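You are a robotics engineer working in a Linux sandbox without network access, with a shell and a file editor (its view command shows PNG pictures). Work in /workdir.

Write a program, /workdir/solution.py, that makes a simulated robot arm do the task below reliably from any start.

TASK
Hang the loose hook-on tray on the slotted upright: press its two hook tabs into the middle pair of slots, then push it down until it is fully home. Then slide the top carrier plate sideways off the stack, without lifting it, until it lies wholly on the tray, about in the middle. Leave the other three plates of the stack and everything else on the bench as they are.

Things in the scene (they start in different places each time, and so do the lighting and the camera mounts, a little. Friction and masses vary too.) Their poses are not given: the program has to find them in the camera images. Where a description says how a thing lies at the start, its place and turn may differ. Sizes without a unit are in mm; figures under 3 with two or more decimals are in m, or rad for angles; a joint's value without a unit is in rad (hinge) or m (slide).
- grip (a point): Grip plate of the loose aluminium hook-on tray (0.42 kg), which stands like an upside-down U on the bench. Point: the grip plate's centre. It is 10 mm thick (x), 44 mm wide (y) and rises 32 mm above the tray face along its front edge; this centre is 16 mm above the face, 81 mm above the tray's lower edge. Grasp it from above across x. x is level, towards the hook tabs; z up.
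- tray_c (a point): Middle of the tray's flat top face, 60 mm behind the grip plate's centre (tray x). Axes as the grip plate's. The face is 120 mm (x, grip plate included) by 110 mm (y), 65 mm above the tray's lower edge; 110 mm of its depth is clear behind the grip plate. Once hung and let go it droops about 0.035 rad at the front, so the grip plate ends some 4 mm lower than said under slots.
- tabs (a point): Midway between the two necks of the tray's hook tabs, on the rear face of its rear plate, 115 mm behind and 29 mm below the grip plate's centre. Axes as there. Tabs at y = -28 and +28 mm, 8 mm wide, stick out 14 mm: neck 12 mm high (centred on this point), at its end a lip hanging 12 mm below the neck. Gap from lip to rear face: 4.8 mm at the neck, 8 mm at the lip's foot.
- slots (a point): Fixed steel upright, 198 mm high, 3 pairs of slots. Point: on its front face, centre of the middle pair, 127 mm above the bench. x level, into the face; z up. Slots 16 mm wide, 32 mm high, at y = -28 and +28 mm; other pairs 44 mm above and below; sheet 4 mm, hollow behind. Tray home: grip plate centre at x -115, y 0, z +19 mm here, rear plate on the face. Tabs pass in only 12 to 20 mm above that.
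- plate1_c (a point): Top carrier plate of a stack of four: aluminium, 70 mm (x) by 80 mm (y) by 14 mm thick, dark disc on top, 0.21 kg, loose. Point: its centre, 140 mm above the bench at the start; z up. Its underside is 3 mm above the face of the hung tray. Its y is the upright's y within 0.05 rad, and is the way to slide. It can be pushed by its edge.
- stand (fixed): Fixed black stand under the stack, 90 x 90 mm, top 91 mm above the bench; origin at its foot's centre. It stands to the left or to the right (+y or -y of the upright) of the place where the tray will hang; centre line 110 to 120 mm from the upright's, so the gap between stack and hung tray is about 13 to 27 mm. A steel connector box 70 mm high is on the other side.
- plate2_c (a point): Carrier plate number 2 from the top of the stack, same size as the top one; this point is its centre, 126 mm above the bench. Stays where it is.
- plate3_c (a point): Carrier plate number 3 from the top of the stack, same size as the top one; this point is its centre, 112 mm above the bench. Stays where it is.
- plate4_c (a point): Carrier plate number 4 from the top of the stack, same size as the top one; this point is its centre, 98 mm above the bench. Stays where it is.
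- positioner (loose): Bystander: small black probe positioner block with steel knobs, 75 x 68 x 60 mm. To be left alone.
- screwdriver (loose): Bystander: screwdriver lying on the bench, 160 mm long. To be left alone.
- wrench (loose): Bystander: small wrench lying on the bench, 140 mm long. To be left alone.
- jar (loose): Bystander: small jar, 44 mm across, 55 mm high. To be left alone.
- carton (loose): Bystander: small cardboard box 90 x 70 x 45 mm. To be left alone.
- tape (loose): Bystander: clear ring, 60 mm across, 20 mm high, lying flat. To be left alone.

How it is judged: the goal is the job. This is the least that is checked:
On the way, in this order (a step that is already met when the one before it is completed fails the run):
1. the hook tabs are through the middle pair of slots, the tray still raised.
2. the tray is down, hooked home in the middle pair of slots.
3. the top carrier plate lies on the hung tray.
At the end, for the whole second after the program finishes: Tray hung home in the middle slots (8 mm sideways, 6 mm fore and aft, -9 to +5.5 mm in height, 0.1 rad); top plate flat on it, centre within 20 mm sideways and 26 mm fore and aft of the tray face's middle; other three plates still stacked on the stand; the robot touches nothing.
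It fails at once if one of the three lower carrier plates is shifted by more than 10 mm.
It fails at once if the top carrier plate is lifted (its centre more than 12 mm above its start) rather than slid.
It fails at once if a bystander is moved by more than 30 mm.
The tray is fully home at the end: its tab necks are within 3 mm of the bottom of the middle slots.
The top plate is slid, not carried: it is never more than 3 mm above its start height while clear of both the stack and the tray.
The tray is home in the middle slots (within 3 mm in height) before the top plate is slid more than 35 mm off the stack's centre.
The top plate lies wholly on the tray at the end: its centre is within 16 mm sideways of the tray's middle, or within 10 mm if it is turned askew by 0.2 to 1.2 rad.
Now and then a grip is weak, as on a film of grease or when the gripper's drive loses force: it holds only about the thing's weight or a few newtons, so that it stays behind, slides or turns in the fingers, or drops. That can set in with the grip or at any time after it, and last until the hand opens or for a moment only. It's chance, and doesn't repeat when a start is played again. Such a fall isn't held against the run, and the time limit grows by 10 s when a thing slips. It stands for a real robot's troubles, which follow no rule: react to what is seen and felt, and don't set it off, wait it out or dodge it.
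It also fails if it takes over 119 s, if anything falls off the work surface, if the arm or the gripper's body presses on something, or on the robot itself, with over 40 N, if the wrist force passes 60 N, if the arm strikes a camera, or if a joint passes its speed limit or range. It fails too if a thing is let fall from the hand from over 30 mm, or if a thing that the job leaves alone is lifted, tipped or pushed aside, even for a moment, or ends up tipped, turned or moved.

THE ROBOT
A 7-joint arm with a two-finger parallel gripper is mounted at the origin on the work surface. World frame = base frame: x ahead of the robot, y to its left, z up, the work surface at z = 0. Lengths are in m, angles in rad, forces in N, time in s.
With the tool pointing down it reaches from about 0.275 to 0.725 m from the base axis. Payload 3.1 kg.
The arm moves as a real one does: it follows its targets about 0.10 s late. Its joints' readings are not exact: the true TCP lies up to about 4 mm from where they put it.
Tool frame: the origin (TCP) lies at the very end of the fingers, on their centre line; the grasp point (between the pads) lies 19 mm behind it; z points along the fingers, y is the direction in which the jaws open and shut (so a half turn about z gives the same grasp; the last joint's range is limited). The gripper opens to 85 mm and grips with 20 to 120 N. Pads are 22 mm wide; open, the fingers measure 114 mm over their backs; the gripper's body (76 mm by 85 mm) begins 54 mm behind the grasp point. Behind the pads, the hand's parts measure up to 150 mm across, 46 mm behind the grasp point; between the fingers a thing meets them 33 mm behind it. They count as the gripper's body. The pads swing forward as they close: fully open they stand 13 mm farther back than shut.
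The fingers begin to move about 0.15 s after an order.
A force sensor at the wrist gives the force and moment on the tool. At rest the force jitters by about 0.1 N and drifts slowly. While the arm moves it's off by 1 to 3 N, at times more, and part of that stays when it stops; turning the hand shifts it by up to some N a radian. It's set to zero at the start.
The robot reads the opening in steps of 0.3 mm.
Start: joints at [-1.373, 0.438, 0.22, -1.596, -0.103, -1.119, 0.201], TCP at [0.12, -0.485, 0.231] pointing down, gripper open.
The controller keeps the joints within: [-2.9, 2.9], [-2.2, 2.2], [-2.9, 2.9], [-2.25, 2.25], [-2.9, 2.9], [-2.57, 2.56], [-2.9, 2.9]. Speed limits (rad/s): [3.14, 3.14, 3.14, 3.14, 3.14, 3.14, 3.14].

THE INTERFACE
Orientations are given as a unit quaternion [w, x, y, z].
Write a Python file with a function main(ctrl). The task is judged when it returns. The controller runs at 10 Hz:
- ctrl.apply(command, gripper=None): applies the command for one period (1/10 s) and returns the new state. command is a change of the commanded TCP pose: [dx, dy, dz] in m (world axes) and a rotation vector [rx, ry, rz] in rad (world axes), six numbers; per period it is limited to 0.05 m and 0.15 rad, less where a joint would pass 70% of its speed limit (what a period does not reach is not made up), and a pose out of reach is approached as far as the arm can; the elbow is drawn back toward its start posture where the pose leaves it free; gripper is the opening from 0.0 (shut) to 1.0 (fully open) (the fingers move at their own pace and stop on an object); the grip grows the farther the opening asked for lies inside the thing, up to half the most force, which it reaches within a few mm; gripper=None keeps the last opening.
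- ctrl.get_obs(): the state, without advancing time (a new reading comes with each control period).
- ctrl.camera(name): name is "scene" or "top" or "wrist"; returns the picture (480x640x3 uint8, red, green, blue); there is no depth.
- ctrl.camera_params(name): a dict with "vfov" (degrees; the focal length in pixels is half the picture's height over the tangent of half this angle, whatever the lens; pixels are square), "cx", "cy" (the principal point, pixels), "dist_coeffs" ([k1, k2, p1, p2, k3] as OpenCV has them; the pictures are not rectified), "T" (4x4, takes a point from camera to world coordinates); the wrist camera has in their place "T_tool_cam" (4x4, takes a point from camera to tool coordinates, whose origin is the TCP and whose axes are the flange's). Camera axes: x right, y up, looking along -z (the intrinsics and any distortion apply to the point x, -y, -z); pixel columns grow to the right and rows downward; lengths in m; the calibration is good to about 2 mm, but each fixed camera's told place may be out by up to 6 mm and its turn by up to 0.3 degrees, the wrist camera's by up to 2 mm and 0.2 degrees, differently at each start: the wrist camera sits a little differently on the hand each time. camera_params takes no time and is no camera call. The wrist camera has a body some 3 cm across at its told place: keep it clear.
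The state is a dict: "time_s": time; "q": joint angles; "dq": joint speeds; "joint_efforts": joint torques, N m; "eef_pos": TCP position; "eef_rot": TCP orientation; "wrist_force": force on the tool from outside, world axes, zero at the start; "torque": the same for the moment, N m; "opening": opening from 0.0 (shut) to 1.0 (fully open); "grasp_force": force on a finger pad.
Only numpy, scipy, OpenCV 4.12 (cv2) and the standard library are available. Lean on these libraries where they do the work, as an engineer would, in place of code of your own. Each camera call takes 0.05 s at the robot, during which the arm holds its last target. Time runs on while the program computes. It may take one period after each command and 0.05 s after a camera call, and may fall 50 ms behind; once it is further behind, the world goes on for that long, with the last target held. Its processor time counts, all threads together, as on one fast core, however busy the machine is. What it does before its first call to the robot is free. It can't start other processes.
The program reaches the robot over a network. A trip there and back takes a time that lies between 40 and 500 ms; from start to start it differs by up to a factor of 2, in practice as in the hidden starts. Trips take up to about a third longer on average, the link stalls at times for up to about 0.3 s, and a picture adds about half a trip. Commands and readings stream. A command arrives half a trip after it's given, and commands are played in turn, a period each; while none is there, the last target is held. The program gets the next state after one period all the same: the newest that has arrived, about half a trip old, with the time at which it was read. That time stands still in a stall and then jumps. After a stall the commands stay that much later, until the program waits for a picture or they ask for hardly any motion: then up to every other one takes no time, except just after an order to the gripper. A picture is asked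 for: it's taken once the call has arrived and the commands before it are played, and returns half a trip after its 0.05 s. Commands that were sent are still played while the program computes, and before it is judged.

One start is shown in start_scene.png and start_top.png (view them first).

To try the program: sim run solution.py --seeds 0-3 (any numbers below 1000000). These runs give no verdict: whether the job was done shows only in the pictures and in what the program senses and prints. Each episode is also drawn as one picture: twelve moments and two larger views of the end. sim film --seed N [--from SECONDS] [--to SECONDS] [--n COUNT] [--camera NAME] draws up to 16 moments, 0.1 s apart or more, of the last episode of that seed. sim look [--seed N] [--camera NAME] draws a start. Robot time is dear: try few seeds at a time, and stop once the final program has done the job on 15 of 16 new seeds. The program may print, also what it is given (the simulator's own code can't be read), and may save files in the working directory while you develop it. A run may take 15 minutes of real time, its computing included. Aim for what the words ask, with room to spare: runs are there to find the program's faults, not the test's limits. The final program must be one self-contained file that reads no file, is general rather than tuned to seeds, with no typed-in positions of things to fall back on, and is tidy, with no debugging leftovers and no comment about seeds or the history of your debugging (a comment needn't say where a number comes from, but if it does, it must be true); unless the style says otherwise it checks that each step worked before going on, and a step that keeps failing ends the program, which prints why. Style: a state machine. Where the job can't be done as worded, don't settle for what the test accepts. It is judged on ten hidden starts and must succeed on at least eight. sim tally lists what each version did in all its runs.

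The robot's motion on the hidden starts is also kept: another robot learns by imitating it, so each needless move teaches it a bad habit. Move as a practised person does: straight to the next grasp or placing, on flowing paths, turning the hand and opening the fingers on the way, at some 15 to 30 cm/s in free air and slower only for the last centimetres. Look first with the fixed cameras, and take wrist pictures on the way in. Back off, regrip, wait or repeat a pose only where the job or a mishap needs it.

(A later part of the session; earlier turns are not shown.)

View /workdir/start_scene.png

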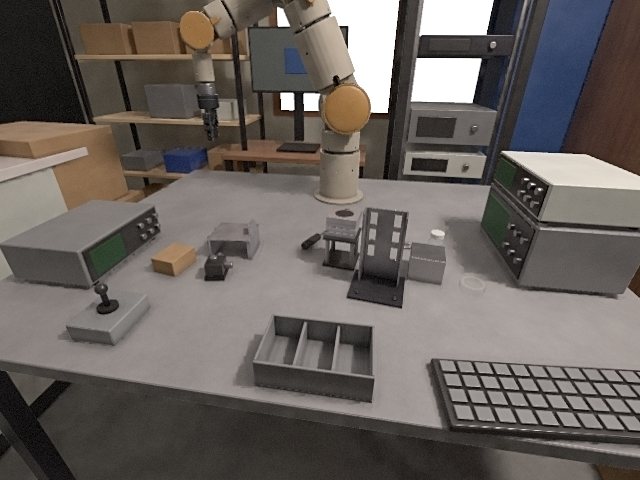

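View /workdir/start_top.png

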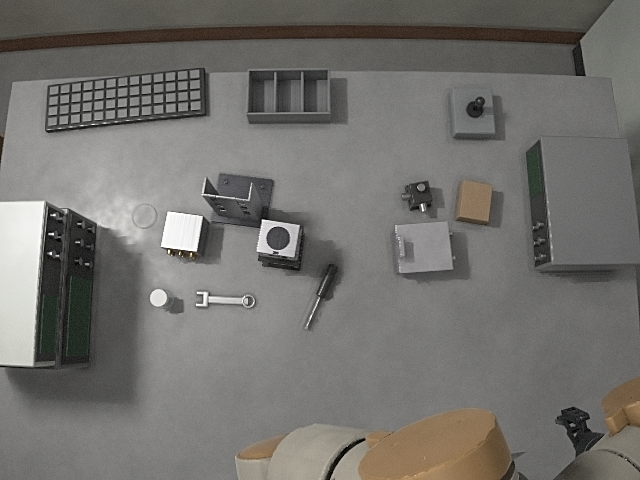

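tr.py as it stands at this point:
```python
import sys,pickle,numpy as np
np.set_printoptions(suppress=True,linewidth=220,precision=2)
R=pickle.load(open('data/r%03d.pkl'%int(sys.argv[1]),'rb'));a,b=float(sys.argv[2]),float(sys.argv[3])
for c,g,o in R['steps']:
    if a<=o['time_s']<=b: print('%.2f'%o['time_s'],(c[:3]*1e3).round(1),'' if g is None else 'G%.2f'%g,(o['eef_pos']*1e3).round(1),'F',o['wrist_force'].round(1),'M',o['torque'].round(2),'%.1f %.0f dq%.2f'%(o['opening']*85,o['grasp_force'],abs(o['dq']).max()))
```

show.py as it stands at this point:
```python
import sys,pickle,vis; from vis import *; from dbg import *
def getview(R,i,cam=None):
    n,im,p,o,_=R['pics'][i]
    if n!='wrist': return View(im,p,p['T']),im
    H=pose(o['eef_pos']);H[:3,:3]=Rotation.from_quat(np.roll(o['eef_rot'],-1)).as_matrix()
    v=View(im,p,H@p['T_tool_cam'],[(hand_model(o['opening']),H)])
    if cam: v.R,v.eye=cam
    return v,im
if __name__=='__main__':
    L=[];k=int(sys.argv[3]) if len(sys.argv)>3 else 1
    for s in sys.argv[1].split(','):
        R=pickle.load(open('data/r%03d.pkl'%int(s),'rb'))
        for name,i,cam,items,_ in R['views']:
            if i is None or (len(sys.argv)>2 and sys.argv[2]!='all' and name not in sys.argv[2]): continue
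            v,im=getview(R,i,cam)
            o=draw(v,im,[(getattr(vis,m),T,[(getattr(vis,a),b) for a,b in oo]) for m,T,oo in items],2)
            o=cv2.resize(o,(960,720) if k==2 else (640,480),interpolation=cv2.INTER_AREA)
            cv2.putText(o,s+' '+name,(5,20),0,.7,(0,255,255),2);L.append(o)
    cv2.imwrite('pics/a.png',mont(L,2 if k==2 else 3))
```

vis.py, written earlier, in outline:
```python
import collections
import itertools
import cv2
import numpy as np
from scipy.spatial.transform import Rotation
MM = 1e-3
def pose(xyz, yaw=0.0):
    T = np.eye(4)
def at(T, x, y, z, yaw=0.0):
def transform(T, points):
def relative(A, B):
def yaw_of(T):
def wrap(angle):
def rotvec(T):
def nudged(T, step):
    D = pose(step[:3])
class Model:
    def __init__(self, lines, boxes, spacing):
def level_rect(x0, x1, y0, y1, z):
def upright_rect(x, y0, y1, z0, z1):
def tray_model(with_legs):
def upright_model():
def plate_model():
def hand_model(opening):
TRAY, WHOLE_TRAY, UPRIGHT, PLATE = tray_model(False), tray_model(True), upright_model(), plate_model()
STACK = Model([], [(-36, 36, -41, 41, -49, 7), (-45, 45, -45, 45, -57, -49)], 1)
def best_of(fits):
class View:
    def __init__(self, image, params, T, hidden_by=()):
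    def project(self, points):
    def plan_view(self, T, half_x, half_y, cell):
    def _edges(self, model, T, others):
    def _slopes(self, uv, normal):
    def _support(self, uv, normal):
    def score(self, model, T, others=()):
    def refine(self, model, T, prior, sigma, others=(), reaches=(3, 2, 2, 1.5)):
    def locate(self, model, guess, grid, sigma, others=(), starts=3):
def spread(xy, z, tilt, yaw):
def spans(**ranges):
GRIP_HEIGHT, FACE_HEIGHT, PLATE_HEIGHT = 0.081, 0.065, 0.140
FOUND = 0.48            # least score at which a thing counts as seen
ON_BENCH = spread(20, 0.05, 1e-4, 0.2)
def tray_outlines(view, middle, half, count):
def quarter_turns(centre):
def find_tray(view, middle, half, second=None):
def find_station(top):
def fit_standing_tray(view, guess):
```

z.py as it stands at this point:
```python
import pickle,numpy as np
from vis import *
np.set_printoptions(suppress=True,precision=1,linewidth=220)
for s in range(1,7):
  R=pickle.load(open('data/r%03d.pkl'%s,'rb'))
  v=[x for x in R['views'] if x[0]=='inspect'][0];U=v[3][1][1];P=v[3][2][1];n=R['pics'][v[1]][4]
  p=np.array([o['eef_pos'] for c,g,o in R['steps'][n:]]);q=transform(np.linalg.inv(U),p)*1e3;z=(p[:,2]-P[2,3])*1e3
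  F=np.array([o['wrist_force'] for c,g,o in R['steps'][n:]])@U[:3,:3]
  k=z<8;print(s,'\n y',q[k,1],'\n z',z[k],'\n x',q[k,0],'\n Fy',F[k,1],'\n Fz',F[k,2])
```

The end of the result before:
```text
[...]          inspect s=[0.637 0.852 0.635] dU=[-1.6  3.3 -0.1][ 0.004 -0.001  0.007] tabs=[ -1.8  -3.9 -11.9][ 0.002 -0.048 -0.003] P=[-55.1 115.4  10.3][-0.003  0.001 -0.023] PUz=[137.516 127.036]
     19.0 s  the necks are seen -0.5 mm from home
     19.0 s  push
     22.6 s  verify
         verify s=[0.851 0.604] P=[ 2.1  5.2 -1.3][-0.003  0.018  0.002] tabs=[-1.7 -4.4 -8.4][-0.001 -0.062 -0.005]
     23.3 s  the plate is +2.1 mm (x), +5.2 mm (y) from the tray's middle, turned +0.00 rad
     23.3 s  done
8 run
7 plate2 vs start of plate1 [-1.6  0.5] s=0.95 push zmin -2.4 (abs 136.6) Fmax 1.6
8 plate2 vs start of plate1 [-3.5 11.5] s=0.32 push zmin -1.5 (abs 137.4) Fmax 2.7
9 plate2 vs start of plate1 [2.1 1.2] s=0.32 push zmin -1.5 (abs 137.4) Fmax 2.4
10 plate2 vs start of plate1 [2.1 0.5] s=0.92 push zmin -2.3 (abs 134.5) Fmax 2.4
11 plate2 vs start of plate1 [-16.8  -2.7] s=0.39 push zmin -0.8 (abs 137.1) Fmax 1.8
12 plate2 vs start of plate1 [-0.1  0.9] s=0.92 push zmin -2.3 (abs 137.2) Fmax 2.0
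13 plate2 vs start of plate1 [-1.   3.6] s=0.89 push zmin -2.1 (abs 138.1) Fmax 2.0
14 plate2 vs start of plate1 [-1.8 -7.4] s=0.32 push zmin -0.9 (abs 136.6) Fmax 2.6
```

```bash
cd /workdir; python3 tr.py 10 8.3 21.5 | cut -c1-110; python3 show.py 10,13,14 align,inspect,verify
```

View /workdir/pics/a.png

```text
8.37 [ 9.8 -2.6  0. ]  [441.2  75.7 156.6] F [-1.2  0.9 -4.8] M [0.15 0.24 0.  ] 8.9 59 dq0.45
8.46 [ 9.4 -3.4  0. ]  [454.6  87.7 156.4] F [ 0.2  0.6 -4.9] M [0.18 0.18 0.01] 8.9 59 dq0.49
8.56 [ 8.5 -3.6  0. ]  [469.2  95.1 156.1] F [-0.3 -0.4 -4.8] M [ 0.01  0.14 -0.01] 8.9 59 dq0.46
8.65 [ 6.2 -2.9  0. ]  [481.   99.6 155.9] F [-0.6  1.2 -4. ] M [0.22 0.17 0.02] 8.9 59 dq0.40
8.77 [ 3.2 -1.5  0. ]  [494.1  98.4 155.7] F [-0.6  0.  -5.3] M [0.07 0.15 0.01] 8.9 59 dq0.34
8.87 [ 0.8 -0.4  0. ]  [504.   95.9 155.6] F [-0.7  0.3 -5.1] M [0.05 0.18 0.01] 8.9 59 dq0.31
8.97 [0. 0. 0.]  [513.4  92.8 155.6] F [-0.6  0.2 -5.2] M [0.06 0.17 0.  ] 8.9 59 dq0.30
10.13 [ 0.6 -0.2 -0.5]  [537.7  80.3 155.1] F [-0.4  0.  -4.8] M [0.05 0.19 0.  ] 8.9 59 dq0.00
10.22 [ 1.7 -0.5 -1.3]  [537.7  80.2 155.2] F [-0.4 -0.  -4.6] M [0.04 0.2  0.02] 8.9 59 dq0.00
10.32 [ 2.1 -0.6 -1.6]  [537.7  80.2 155.2] F [-0.3  0.1 -4.8] M [ 0.05  0.18 -0.01] 8.9 59 dq0.00
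10.43 [ 1.5 -0.4 -1.1]  [537.7  80.1 155.2] F [-0.2 -0.2 -4.7] M [ 0.04  0.18 -0.01] 8.9 59 dq0.00
10.53 [ 0.4 -0.1 -0.3]  [537.8  80.1 155.1] F [-0.5  0.2 -4.8] M [0.07 0.21 0.01] 8.9 59 dq0.02
10.63 [ 2.2 -0.3  0. ]  [538.6  79.5 154.6] F [-0.5 -0.3 -4.5] M [ 0.02  0.21 -0.01] 8.9 59 dq0.04
10.71 [ 1.7 -0.2  0. ]  [539.4  79.4 153.6] F [-0.3 -0.3 -4.6] M [ 0.05  0.2  -0.  ] 8.9 59 dq0.05
10.83 [ 1.3 -0.2  0. ]  [541.   79.4 151.4] F [-0.5 -0.  -5. ] M [0.07 0.19 0.02] 8.9 59 dq0.05
10.93 [ 1.  -0.1  0. ]  [542.2  78.7 150.4] F [-0.3  0.3 -4.7] M [0.05 0.15 0.  ] 8.9 59 dq0.03
11.03 [ 0.8 -0.1  0. ]  [543.1  78.1 150.1] F [-1.3 -0.5 -5.1] M [0.02 0.28 0.  ] 8.9 59 dq0.05
11.13 [ 0.6 -0.1  0. ]  [546.4  78.6 150.4] F [ 0.3  0.1 -4.2] M [ 0.07  0.19 -0.01] 8.9 59 dq0.08
11.20 [ 1.1 -0.1  0. ]  [548.6  78.9 150.5] F [ 0.3  0.2 -4.7] M [0.08 0.11 0.01] 8.9 59 dq0.07
11.31 [ 1.3 -0.2  0. ]  [549.4  78.7 150.3] F [-0.4 -0.2 -4.8] M [0.04 0.21 0.01] 8.9 59 dq0.05
11.43 [ 1.2 -0.1  0. ]  [550.3  78.6 150.3] F [-0.3 -0.  -4.7] M [0.07 0.19 0.01] 8.9 59 dq0.04
11.53 [ 1.1 -0.1  0. ]  [551.1  78.7 150.3] F [-0.2 -0.2 -4.5] M [0.05 0.18 0.  ] 8.9 59 dq0.03
11.63 [ 1.  -0.1  0. ]  [551.6  78.7 150.3] F [-0.2  0.1 -4.4] M [ 0.06  0.21 -0.01] 8.9 59 dq0.03
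11.70 [ 0.9 -0.1  0. ]  [552.2  78.8 150.4] F [-0.2 -0.1 -4.7] M [0.05 0.19 0.01] 8.9 59 dq0.04
11.83 [ 0.8 -0.1  0. ]  [553.9  78.2 150.3] F [-0.2  0.1 -4.5] M [0.03 0.16 0.02] 8.9 59 dq0.04
11.93 [ 1.  -0.1  0. ]  [554.8  77.6 150.3] F [-0.4  0.  -4.8] M [ 0.06  0.2  -0.  ] 8.9 59 dq0.04
12.02 [ 0.2 -0.   0. ]  [555.8  77.3 150.3] F [-0.1  0.4 -4.8] M [0.05 0.2  0.  ] 8.9 59 dq0.05
12.13 [0. 0. 0.]  [557.1  76.9 150.4] F [-0.1  0.2 -4.9] M [ 0.05  0.19 -0.  ] 8.9 59 dq0.04
12.22 [0. 0. 0.]  [557.8  76.7 150.3] F [ 0.1 -0.4 -4.6] M [0.06 0.19 0.01] 8.9 59 dq0.04
12.33 [-0.  -0.1 -2. ]  [558.9  76.5 150.4] F [-0.4 -0.3 -4.9] M [ 0.07  0.2  -0.  ] 8.9 59 dq0.03
12.43 [-0.  -0.1 -1.6]  [559.8  76.3 150.4] F [-0.3 -0.2 -4.3] M [0.07 0.19 0.01] 8.9 59 dq0.04
12.52 [-0.  -0.1 -1.2]  [560.2  76.2 150.3] F [-0.8 -0.3 -4.5] M [ 0.04  0.31 -0.02] 8.9 59 dq0.01
12.63 [-0.  -0.1 -1. ]  [560.2  76.3 150.3] F [-1.3  0.3 -4.6] M [ 0.11  0.41 -0.02] 8.9 59 dq0.00
12.70 [-0.  -0.  -0.8]  [560.2  76.3 150.3] F [-1.5  0.2 -4.6] M [ 0.09  0.47 -0.07] 8.9 59 dq0.00
12.83 [-0.  -0.  -0.6]  [560.1  75.9 149.5] F [-0.4  0.3 -4.6] M [ 0.11  0.2  -0.  ] 8.9 59 dq0.03
12.92 [-0.  -0.  -0.6]  [560.   74.7 148.1] F [-0.5 -0.6 -4.6] M [-0.01  0.3  -0.02] 8.9 59 dq0.06
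12.96 [-0.  -0.  -0.8]  [560.1  74.7 147.5] F [-2.8  0.6 -4. ] M [ 0.15  0.8  -0.07] 8.9 59 dq0.04
13.13 [-0.  -0.  -0.8]  [560.1  74.4 145.5] F [-7.4  1.8 -3.4] M [ 0.34  1.62 -0.02] 8.9 59 dq0.02
13.22 [-0.  -0.1 -1.1]  [560.1  74.  144.6] F [-7.4  1.6 -3.3] M [ 0.38  1.67 -0.01] 8.9 59 dq0.02
13.32 [-0.  -0.1 -1. ]  [560.1  73.8 144. ] F [-7.4  1.4 -3.1] M [0.4  1.71 0.01] 8.9 59 dq0.01
13.43 [-0.  -0.1 -0.9]  [560.   73.7 143.6] F [-8.3  2.2 -2.8] M [ 0.55  1.81 -0.01] 8.9 59 dq0.01
13.50 [-0.  -0.  -0.8]  [560.   73.7 143.1] F [-8.   1.8 -2.9] M [ 0.41  1.77 -0.04] 8.9 59 dq0.02
13.63 [-0.  -0.  -0.7]  [560.   73.7 142. ] F [-8.1  2.  -3. ] M [ 0.49  1.75 -0.05] 8.9 59 dq0.02
13.72 [-0.  -0.  -0.8]  [560.   73.7 141.3] F [-8.3  2.  -2.8] M [ 0.49  1.78 -0.04] 8.9 59 dq0.02
13.83 [-0.  -0.  -0.8]  [560.   73.7 140.1] F [-7.9  2.  -2.8] M [ 0.5   1.78 -0.03] 8.9 59 dq0.03
13.93 [-0.  -0.  -0.9]  [560.   73.7 139.1] F [-7.9  2.1 -2.9] M [ 0.53  1.77 -0.05] 8.9 59 dq0.02
14.03 [-0.  -0.1 -0.9]  [560.   73.7 138.3] F [-7.9  2.3 -3.3] M [ 0.55  1.76 -0.04] 8.9 59 dq0.02
14.12 [-0.  -0.  -0.2]  [560.   73.7 137.5] F [-8.   2.3 -3.1] M [ 0.58  1.78 -0.04] 8.9 59 dq0.02
14.22 [0. 0. 0.]  [560.   73.7 136.8] F [-8.2  2.5 -3.2] M [ 0.59  1.78 -0.03] 8.9 59 dq0.02
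14.32 [0. 0. 0.]  [560.   73.7 136. ] F [-8.4  3.1 -2.8] M [ 0.61  1.78 -0.05] 8.9 59 dq0.02
14.43 [0. 0. 0.]  [560.   73.7 135.1] F [-8.4  2.8 -3.1] M [ 0.64  1.79 -0.03] 8.9 59 dq0.02
14.53 [ 0.   0.  -0.8]  [560.   73.7 134.1] F [-9.  3. -2.] M [ 0.69  1.81 -0.04] 8.9 59 dq0.02
14.61 [ 0.   0.  -0.6]  [559.9  73.7 133.7] F [-10.2   3.2   0.3] M [ 0.76  1.85 -0.04] 8.9 59 dq0.01
14.70 [ 0.   0.  -0.5]  [559.9  73.7 133.6] F [-10.9   3.5   1.4] M [ 0.81  1.95 -0.06] 8.9 60 dq0.00
14.82 [ 0.   0.  -0.4]  [559.9  73.7 133.6] F [-10.6   4.    1.3] M [ 0.88  1.97 -0.07] 8.9 60 dq0.00
14.93 [ 0.   0.  -0.3]  [559.9  73.7 133.6] F [-10.6   3.9   1.4] M [ 0.92  1.96 -0.08] 8.9 60 dq0.00
15.02 [ 0.   0.  -0.2]  [559.9  73.6 133.6] F [-11.9   4.1   4.1] M [ 1.    2.17 -0.09] 8.9 60 dq0.01
15.12 [ 0.   0.  -0.2]  [559.9  73.6 133.4] F [-14.3   4.5  10. ] M [ 1.13  2.61 -0.06] 8.9 61 dq0.01
15.22 [0. 0. 0.] G0.33 [559.7  73.6 133.2] F [-17.3   5.2  13.8] M [ 1.2   2.94 -0.07] 8.9 61 dq0.01
15.33 [0. 0. 0.]  [559.6  73.6 132.9] F [-18.8   5.5  16.7] M [ 1.26  3.16 -0.08] 8.9 62 dq0.01
15.43 [0. 0. 0.]  [559.4  73.6 132.7] F [-20.1   5.9  18.8] M [ 1.32  3.24 -0.07] 8.9 62 dq0.00
15.52 [0.2 0.  2.5]  [559.3  73.6 132.6] F [-21.    6.   20.3] M [ 1.37  3.37 -0.08] 8.9 62 dq0.00
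15.63 [0.7 0.1 7.5]  [559.3  73.6 132.4] F [-22.2   6.2  21.7] M [ 1.41  3.48 -0.08] 8.9 63 dq0.00
15.72 [ 1.2  0.1 12.4]  [559.2  73.6 132.4] F [-22.4   6.5  22.3] M [ 1.43  3.53 -0.09] 8.9 63 dq0.01
15.82 [ 5.5  0.2 14.5]  [562.3  73.4 131.7] F [ 1.3  0.7 -1.4] M [0.08 0.06 0.01] 17.3 1 dq0.12
15.93 [10.8  0.3 12.3]  [563.2  73.3 131.6] F [ 0.4 -0.   0.3] M [ 0.01 -0.02  0.  ] 27.8 0 dq0.01
16.03 [11.9  0.2  8.1]  [563.   73.3 131.5] F [-0.2 -0.4  0.1] M [-0.01  0.01  0.  ] 28.0 0 dq0.01
16.11 [7.4 0.1 3.6]  [561.3  73.7 131.4] F [ 1.4 -0.2 -0.5] M [ 0.07 -0.07  0.02] 28.0 0 dq0.17
16.20 [1.6 0.  0.8]  [556.9  72.6 135.2] F [-0.4 -1.3 -1.8] M [-0.06  0.06 -0.01] 28.0 0 dq0.28
16.31 [0. 0. 0.]  [561.2  77.4 151.5] F [-1.2  1.4 -0.4] M [0.08 0.03 0.01] 28.0 0 dq0.40
17.38 [-0.  -4.6 -0.6] G0.16 [599.4  76.8 191.5] F [-0.5 -0.1  0. ] M [0.01 0.01 0.02] 28.0 0 dq0.00
17.45 [ -0.1 -13.9  -1.9]  [599.4  76.8 191.5] F [-0.2 -0.2 -0.1] M [0.01 0.01 0.  ] 28.0 0 dq0.00
17.58 [ -0.2 -23.1  -3.1]  [599.5  76.8 191.5] F [-0.2  0.  -0.1] M [0. 0. 0.] 28.0 0 dq0.00
17.68 [ -0.2 -27.7  -3.8]  [599.5  76.8 191.5] F [-0.6 -0.  -0.3] M [ 0.02  0.01 -0.01] 28.0 0 dq0.00
17.75 [ -0.2 -27.7  -3.8]  [599.5  76.8 191.5] F [-0.3 -0.1 -0.1] M [0.02 0.   0.  ] 28.0 0 dq0.01
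17.88 [ -0.2 -27.7  -3.8]  [600.   72.7 191.5] F [-0.4  0.7 -0.2] M [0.08 0.03 0.  ] 23.2 0 dq0.17
17.98 [ -0.2 -26.8  -3.9]  [600.9  61.1 189.7] F [1.4 1.5 0.6] M [ 0.15 -0.01 -0.  ] 14.0 0 dq0.32
18.06 [ -0.1 -20.9  -4.9]  [600.2  43.6 186.6] F [ 0.4  0.9 -0.4] M [0.07 0.02 0.  ] 14.0 0 dq0.40
18.18 [  0.  -11.1  -6.6]  [599.9   8.5 183.2] F [-0.5  0.2 -0.5] M [0.04 0.03 0.  ] 14.0 0 dq0.46
18.28 [ 0.2 -2.1 -7.8]  [600.  -20.2 180.4] F [-0.1 -0.5  0.7] M [-0.01  0.03 -0.01] 14.0 0 dq0.46
18.38 [ 0.3  2.5 -6.7]  [599.3 -45.5 176.7] F [-0.5 -0.3  0.3] M [-0.    0.01  0.01] 14.0 0 dq0.45
18.48 [ 0.5  3.6 -3.7]  [596.2 -73.8 170.5] F [-1.6 -1.2 -0.4] M [-0.04  0.04 -0.  ] 14.0 0 dq0.41
18.58 [ 0.6  4.5 -1.1]  [595.5 -94.7 165.1] F [-0.6 -0.3 -0.4] M [-0.07  0.02 -0.01] 14.0 0 dq0.28
18.68 [ 0.7  5.5 -0.1]  [ 596.6 -107.3  158.9] F [-0.1 -1.3 -0.9] M [-0.09  0.02  0.  ] 14.0 0 dq0.15
18.78 [ 0.8  6.5 -0.3]  [ 599.8 -109.2  152.6] F [-0.3 -0.3 -0.5] M [-0.01 -0.04  0.01] 14.0 0 dq0.17
18.88 [ 1.   7.4 -0.5]  [ 599.7 -108.7  145.8] F [ 0.1  0.2 -0.6] M [-0.05  0.01  0.01] 14.0 0 dq0.11
18.98 [ 1.   7.9 -0.6]  [ 598.8 -105.2  141.1] F [-0.  -0.6 -0.6] M [-0.01  0.03  0.01] 14.0 0 dq0.09
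19.07 [ 1.   7.9 -0.6]  [599.7 -99.8 140. ] F [-0.3  0.3 -0. ] M [ 0. -0. -0.] 14.0 0 dq0.10
19.18 [ 1.   7.9 -0.6]  [600.8 -93.6 139.7] F [-0.2 -1.1 -0.4] M [-0.06 -0.01 -0.  ] 14.0 0 dq0.11
19.28 [ 1.   7.8 -0.5]  [601.4 -87.2 139.4] F [-0.5 -0.6  0.9] M [-0.11  0.01  0.01] 14.0 0 dq0.12
19.38 [ 1.   7.6 -0.4]  [602.1 -80.5 139. ] F [ 0.1 -0.8 -0.1] M [-0.08  0.02  0.02] 14.0 0 dq0.13
19.48 [ 0.9  7.2 -0.2]  [603.2 -72.3 138.7] F [-0.1 -0.6  1. ] M [-0.05  0.02  0.01] 14.0 0 dq0.13
19.58 [ 0.9  7.  -0. ]  [604.2 -65.5 138.5] F [-0.1 -0.7  0.7] M [-0.13  0.02  0.  ] 14.0 0 dq0.14
19.67 [0.9 6.9 0. ]  [605.  -58.5 137.6] F [-0.4 -0.5  0.2] M [-0.08  0.03  0.01] 14.0 0 dq0.14
19.77 [0.9 6.9 0. ]  [606.  -49.1 136.6] F [-0.3 -0.1  0.4] M [-0.07  0.01  0.02] 14.0 0 dq0.13
19.88 [0.9 6.9 0. ]  [606.6 -40.6 135.7] F [ 0.4 -0.7  0.1] M [-0.05  0.01 -0.  ] 14.0 0 dq0.13
19.98 [0.9 6.9 0. ]  [607.1 -33.2 135. ] F [-0.3 -1.6 -0. ] M [-0.05  0.01  0.  ] 14.0 0 dq0.12
20.08 [0.7 5.9 0.4]  [607.6 -26.1 134.5] F [-0.8 -0.8 -0.8] M [-0.06  0.05  0.01] 14.0 0 dq0.12
20.18 [0.1 3.2 1.5]  [609.6 -19.7 134.9] F [-0.4 -0.2 -0.9] M [-0.04  0.05  0.02] 14.0 0 dq0.12
20.27 [-1.3  0.5  4.5]  [611.6 -12.7 135.4] F [ 0.6  0.5 -0.4] M [ 0.   -0.01  0.  ] 14.0 0 dq0.12
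20.38 [-3.2 -0.4  8.8]  [612.1  -6.  135.5] F [-0.1 -0.8 -1.1] M [-0.06  0.04  0.01] 14.0 0 dq0.12
20.45 [-3.8  4.6 11.3]  [612.6  -0.8 135.6] F [-0.3 -1.3 -0.2] M [-0.06  0.04  0.02] 14.0 0 dq0.12
20.58 [-2.7 13.9 11. ]  [613.5   7.8 136. ] F [-0.4 -0.6 -0.2] M [-0.03  0.01  0.01] 14.0 0 dq0.08
20.68 [-1.  22.5  9. ]  [613.6  11.4 136.8] F [ 0.4  0.  -0.4] M [-0.02 -0.02  0.01] 14.0 0 dq0.05
20.78 [-0.1 22.8  6.8]  [611.1  11.7 137.5] F [ 0.2 -0.  -2.4] M [0.04 0.03 0.01] 14.0 0 dq0.10
20.88 [-0.1 14.3  4.3]  [610.7  10.8 146.4] F [ 0.1 -1.  -0.4] M [-0.02 -0.03  0.01] 14.0 0 dq0.23
20.98 [-0.   5.4  1.6]  [608.   13.3 161.3] F [-0.  -2.   0.8] M [-0.11  0.03  0.01] 14.0 0 dq0.24
21.06 [-0.   0.5  0.1]  [605.4  21.1 170.5] F [-0.2 -0.5  0.9] M [-0.08  0.03  0.01] 14.0 0 dq0.22
21.18 [0. 0. 0.]  [600.4  42.1 178.5] F [-1.  -1.4 -1. ] M [-0.08  0.06  0.01] 14.0 0 dq0.34
```

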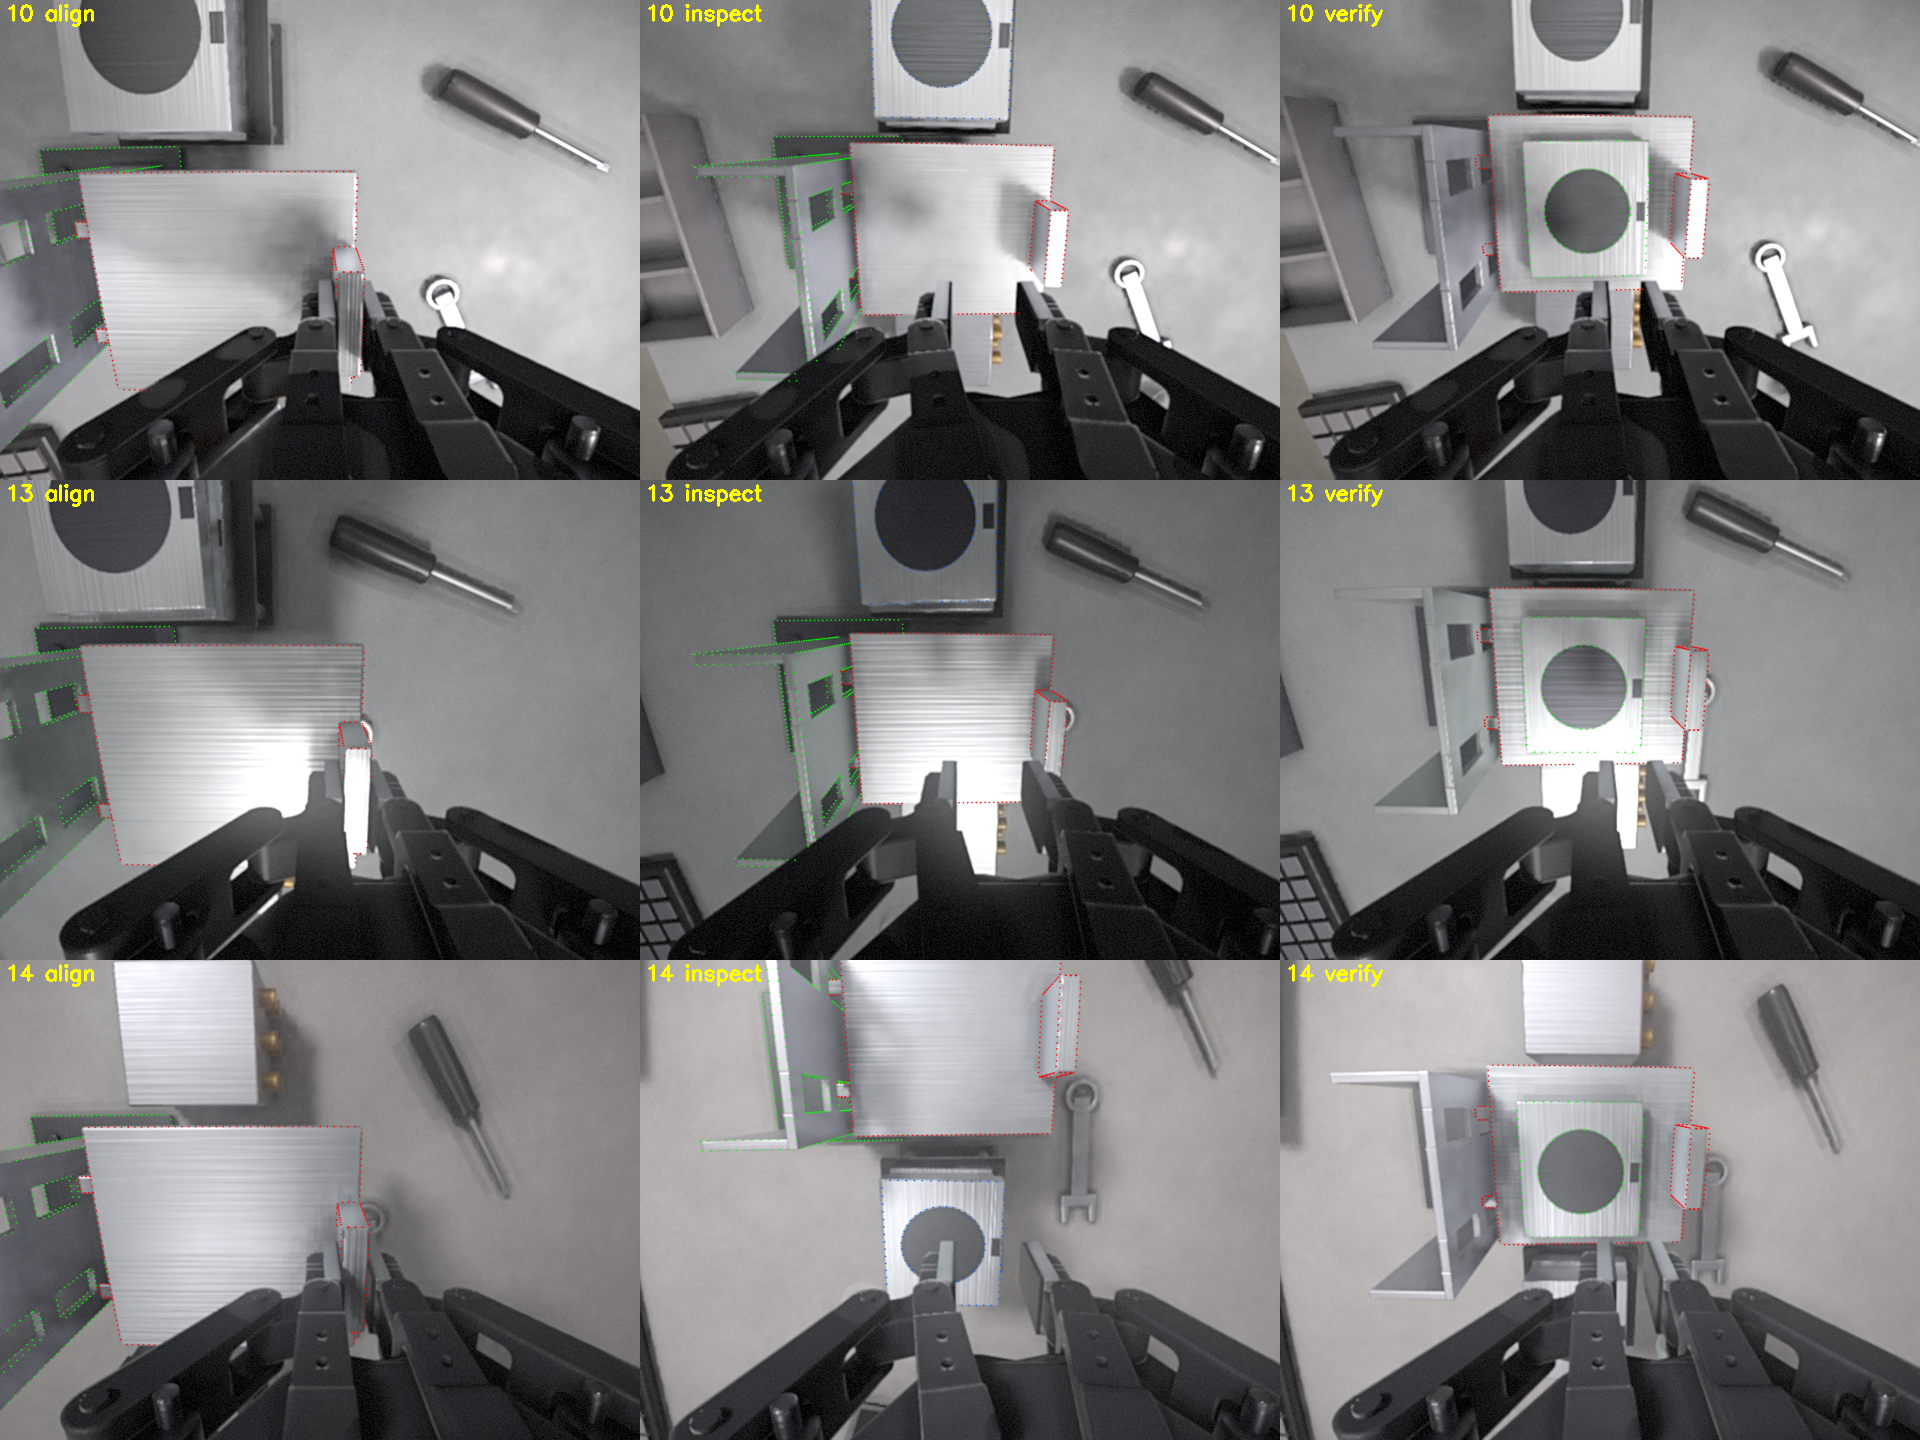

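```bash
cd /workdir; cat > z.py <<'E'
import pickle,numpy as np
from vis import *
np.set_printoptions(suppress=True,precision=1,linewidth=220)
for s in range(0,15):
  R=pickle.load(open('data/r%03d.pkl'%s,'rb'))
  seq=[]
  P={p[4]:p[3] for p in R['pics']}
  for i,(c,g,o) in enumerate(R['steps']):
      if i in P: seq.append(P[i])
      seq.append(o)
  t=np.array([o['time_s'] for o in seq]);q=np.array([o['q'] for o in seq])
  def play(T,j,b=.003):
      x=0
      for d in np.diff(q[t<=T,j]): x=np.clip(x+d,-b,b)
      return x/b
  a=[x for x in R['views'] if x[0]=='align'][0];b=[x for x in R['views'] if x[0]=='inspect'][0]
  ta,tb=R['pics'][a[1]][3]['time_s'],R['pics'][b[1]][3]['time_s']
  print(s,'dU',b[4]['dU'][:3,3]*1e3,'tabs y %.1f'%(b[4]['tabs'][1,3]*1e3),np.array([play(tb,j)-play(ta,j) for j in range(7)]),'dq %.3f %.3f'%(abs(R['pics'][a[1]][3]['dq']).max(),abs(R['pics'][b[1]][3]['dq']).max()))
E
python3 z.py
```

```text
0 dU [-0.7  0.4 -2.9] tabs y -1.7 [ 0.  -1.3  0.   0.   0.5  0.   0. ] dq 0.005 0.005
1 dU [ 1.5 -3.   0.5] tabs y 1.8 [-2.  0.  2.  0.  0.  0.  0.] dq 0.003 0.010
2 dU [-0.9 -0.2  0.9] tabs y -0.4 [0. 0. 0. 0. 0. 0. 0.] dq 0.001 0.005
3 dU [-0.6 -0.2  0.3] tabs y -0.6 [ 0.  0.  0.  0.  0.  0. -2.] dq 0.002 0.006
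4 dU [-0.2  0.7  1.6] tabs y 2.0 [-0.9 -2.   0.  -1.   2.   0.   0. ] dq 0.008 0.003
5 dU [-1.8  2.9  0.9] tabs y -1.4 [0. 0. 0. 0. 0. 0. 0.] dq 0.012 0.008
6 dU [-0.5  1.  -0.2] tabs y 0.1 [0. 0. 0. 0. 0. 0. 0.] dq 0.002 0.012
7 dU [-0.2 -0.3 -0.6] tabs y -0.6 [0. 0. 0. 0. 0. 0. 0.] dq 0.003 0.011
8 dU [-1.   0.3  0.2] tabs y -0.4 [0. 0. 0. 0. 0. 0. 0.] dq 0.001 0.006
9 dU [ 0.3  0.3 -0.2] tabs y 0.2 [0. 0. 2. 0. 0. 0. 0.] dq 0.006 0.005
10 dU [-0.8 -3.2 -1. ] tabs y -4.3 [0. 0. 0. 0. 0. 0. 0.] dq 0.003 0.011
11 dU [-0.9  1.   0.2] tabs y -1.4 [0. 0. 0. 0. 0. 0. 0.] dq 0.004 0.006
12 dU [ 0.1 -0.8 -1.2] tabs y 0.8 [0. 0. 0. 0. 0. 0. 0.] dq 0.004 0.012
13 dU [-0.9 -0.5  0.2] tabs y -1.2 [0. 0. 0. 0. 0. 0. 2.] dq 0.003 0.011
14 dU [-1.6  3.3 -0.1] tabs y -3.9 [2. 0. 0. 0. 0. 0. 0.] dq 0.021 0.012
```

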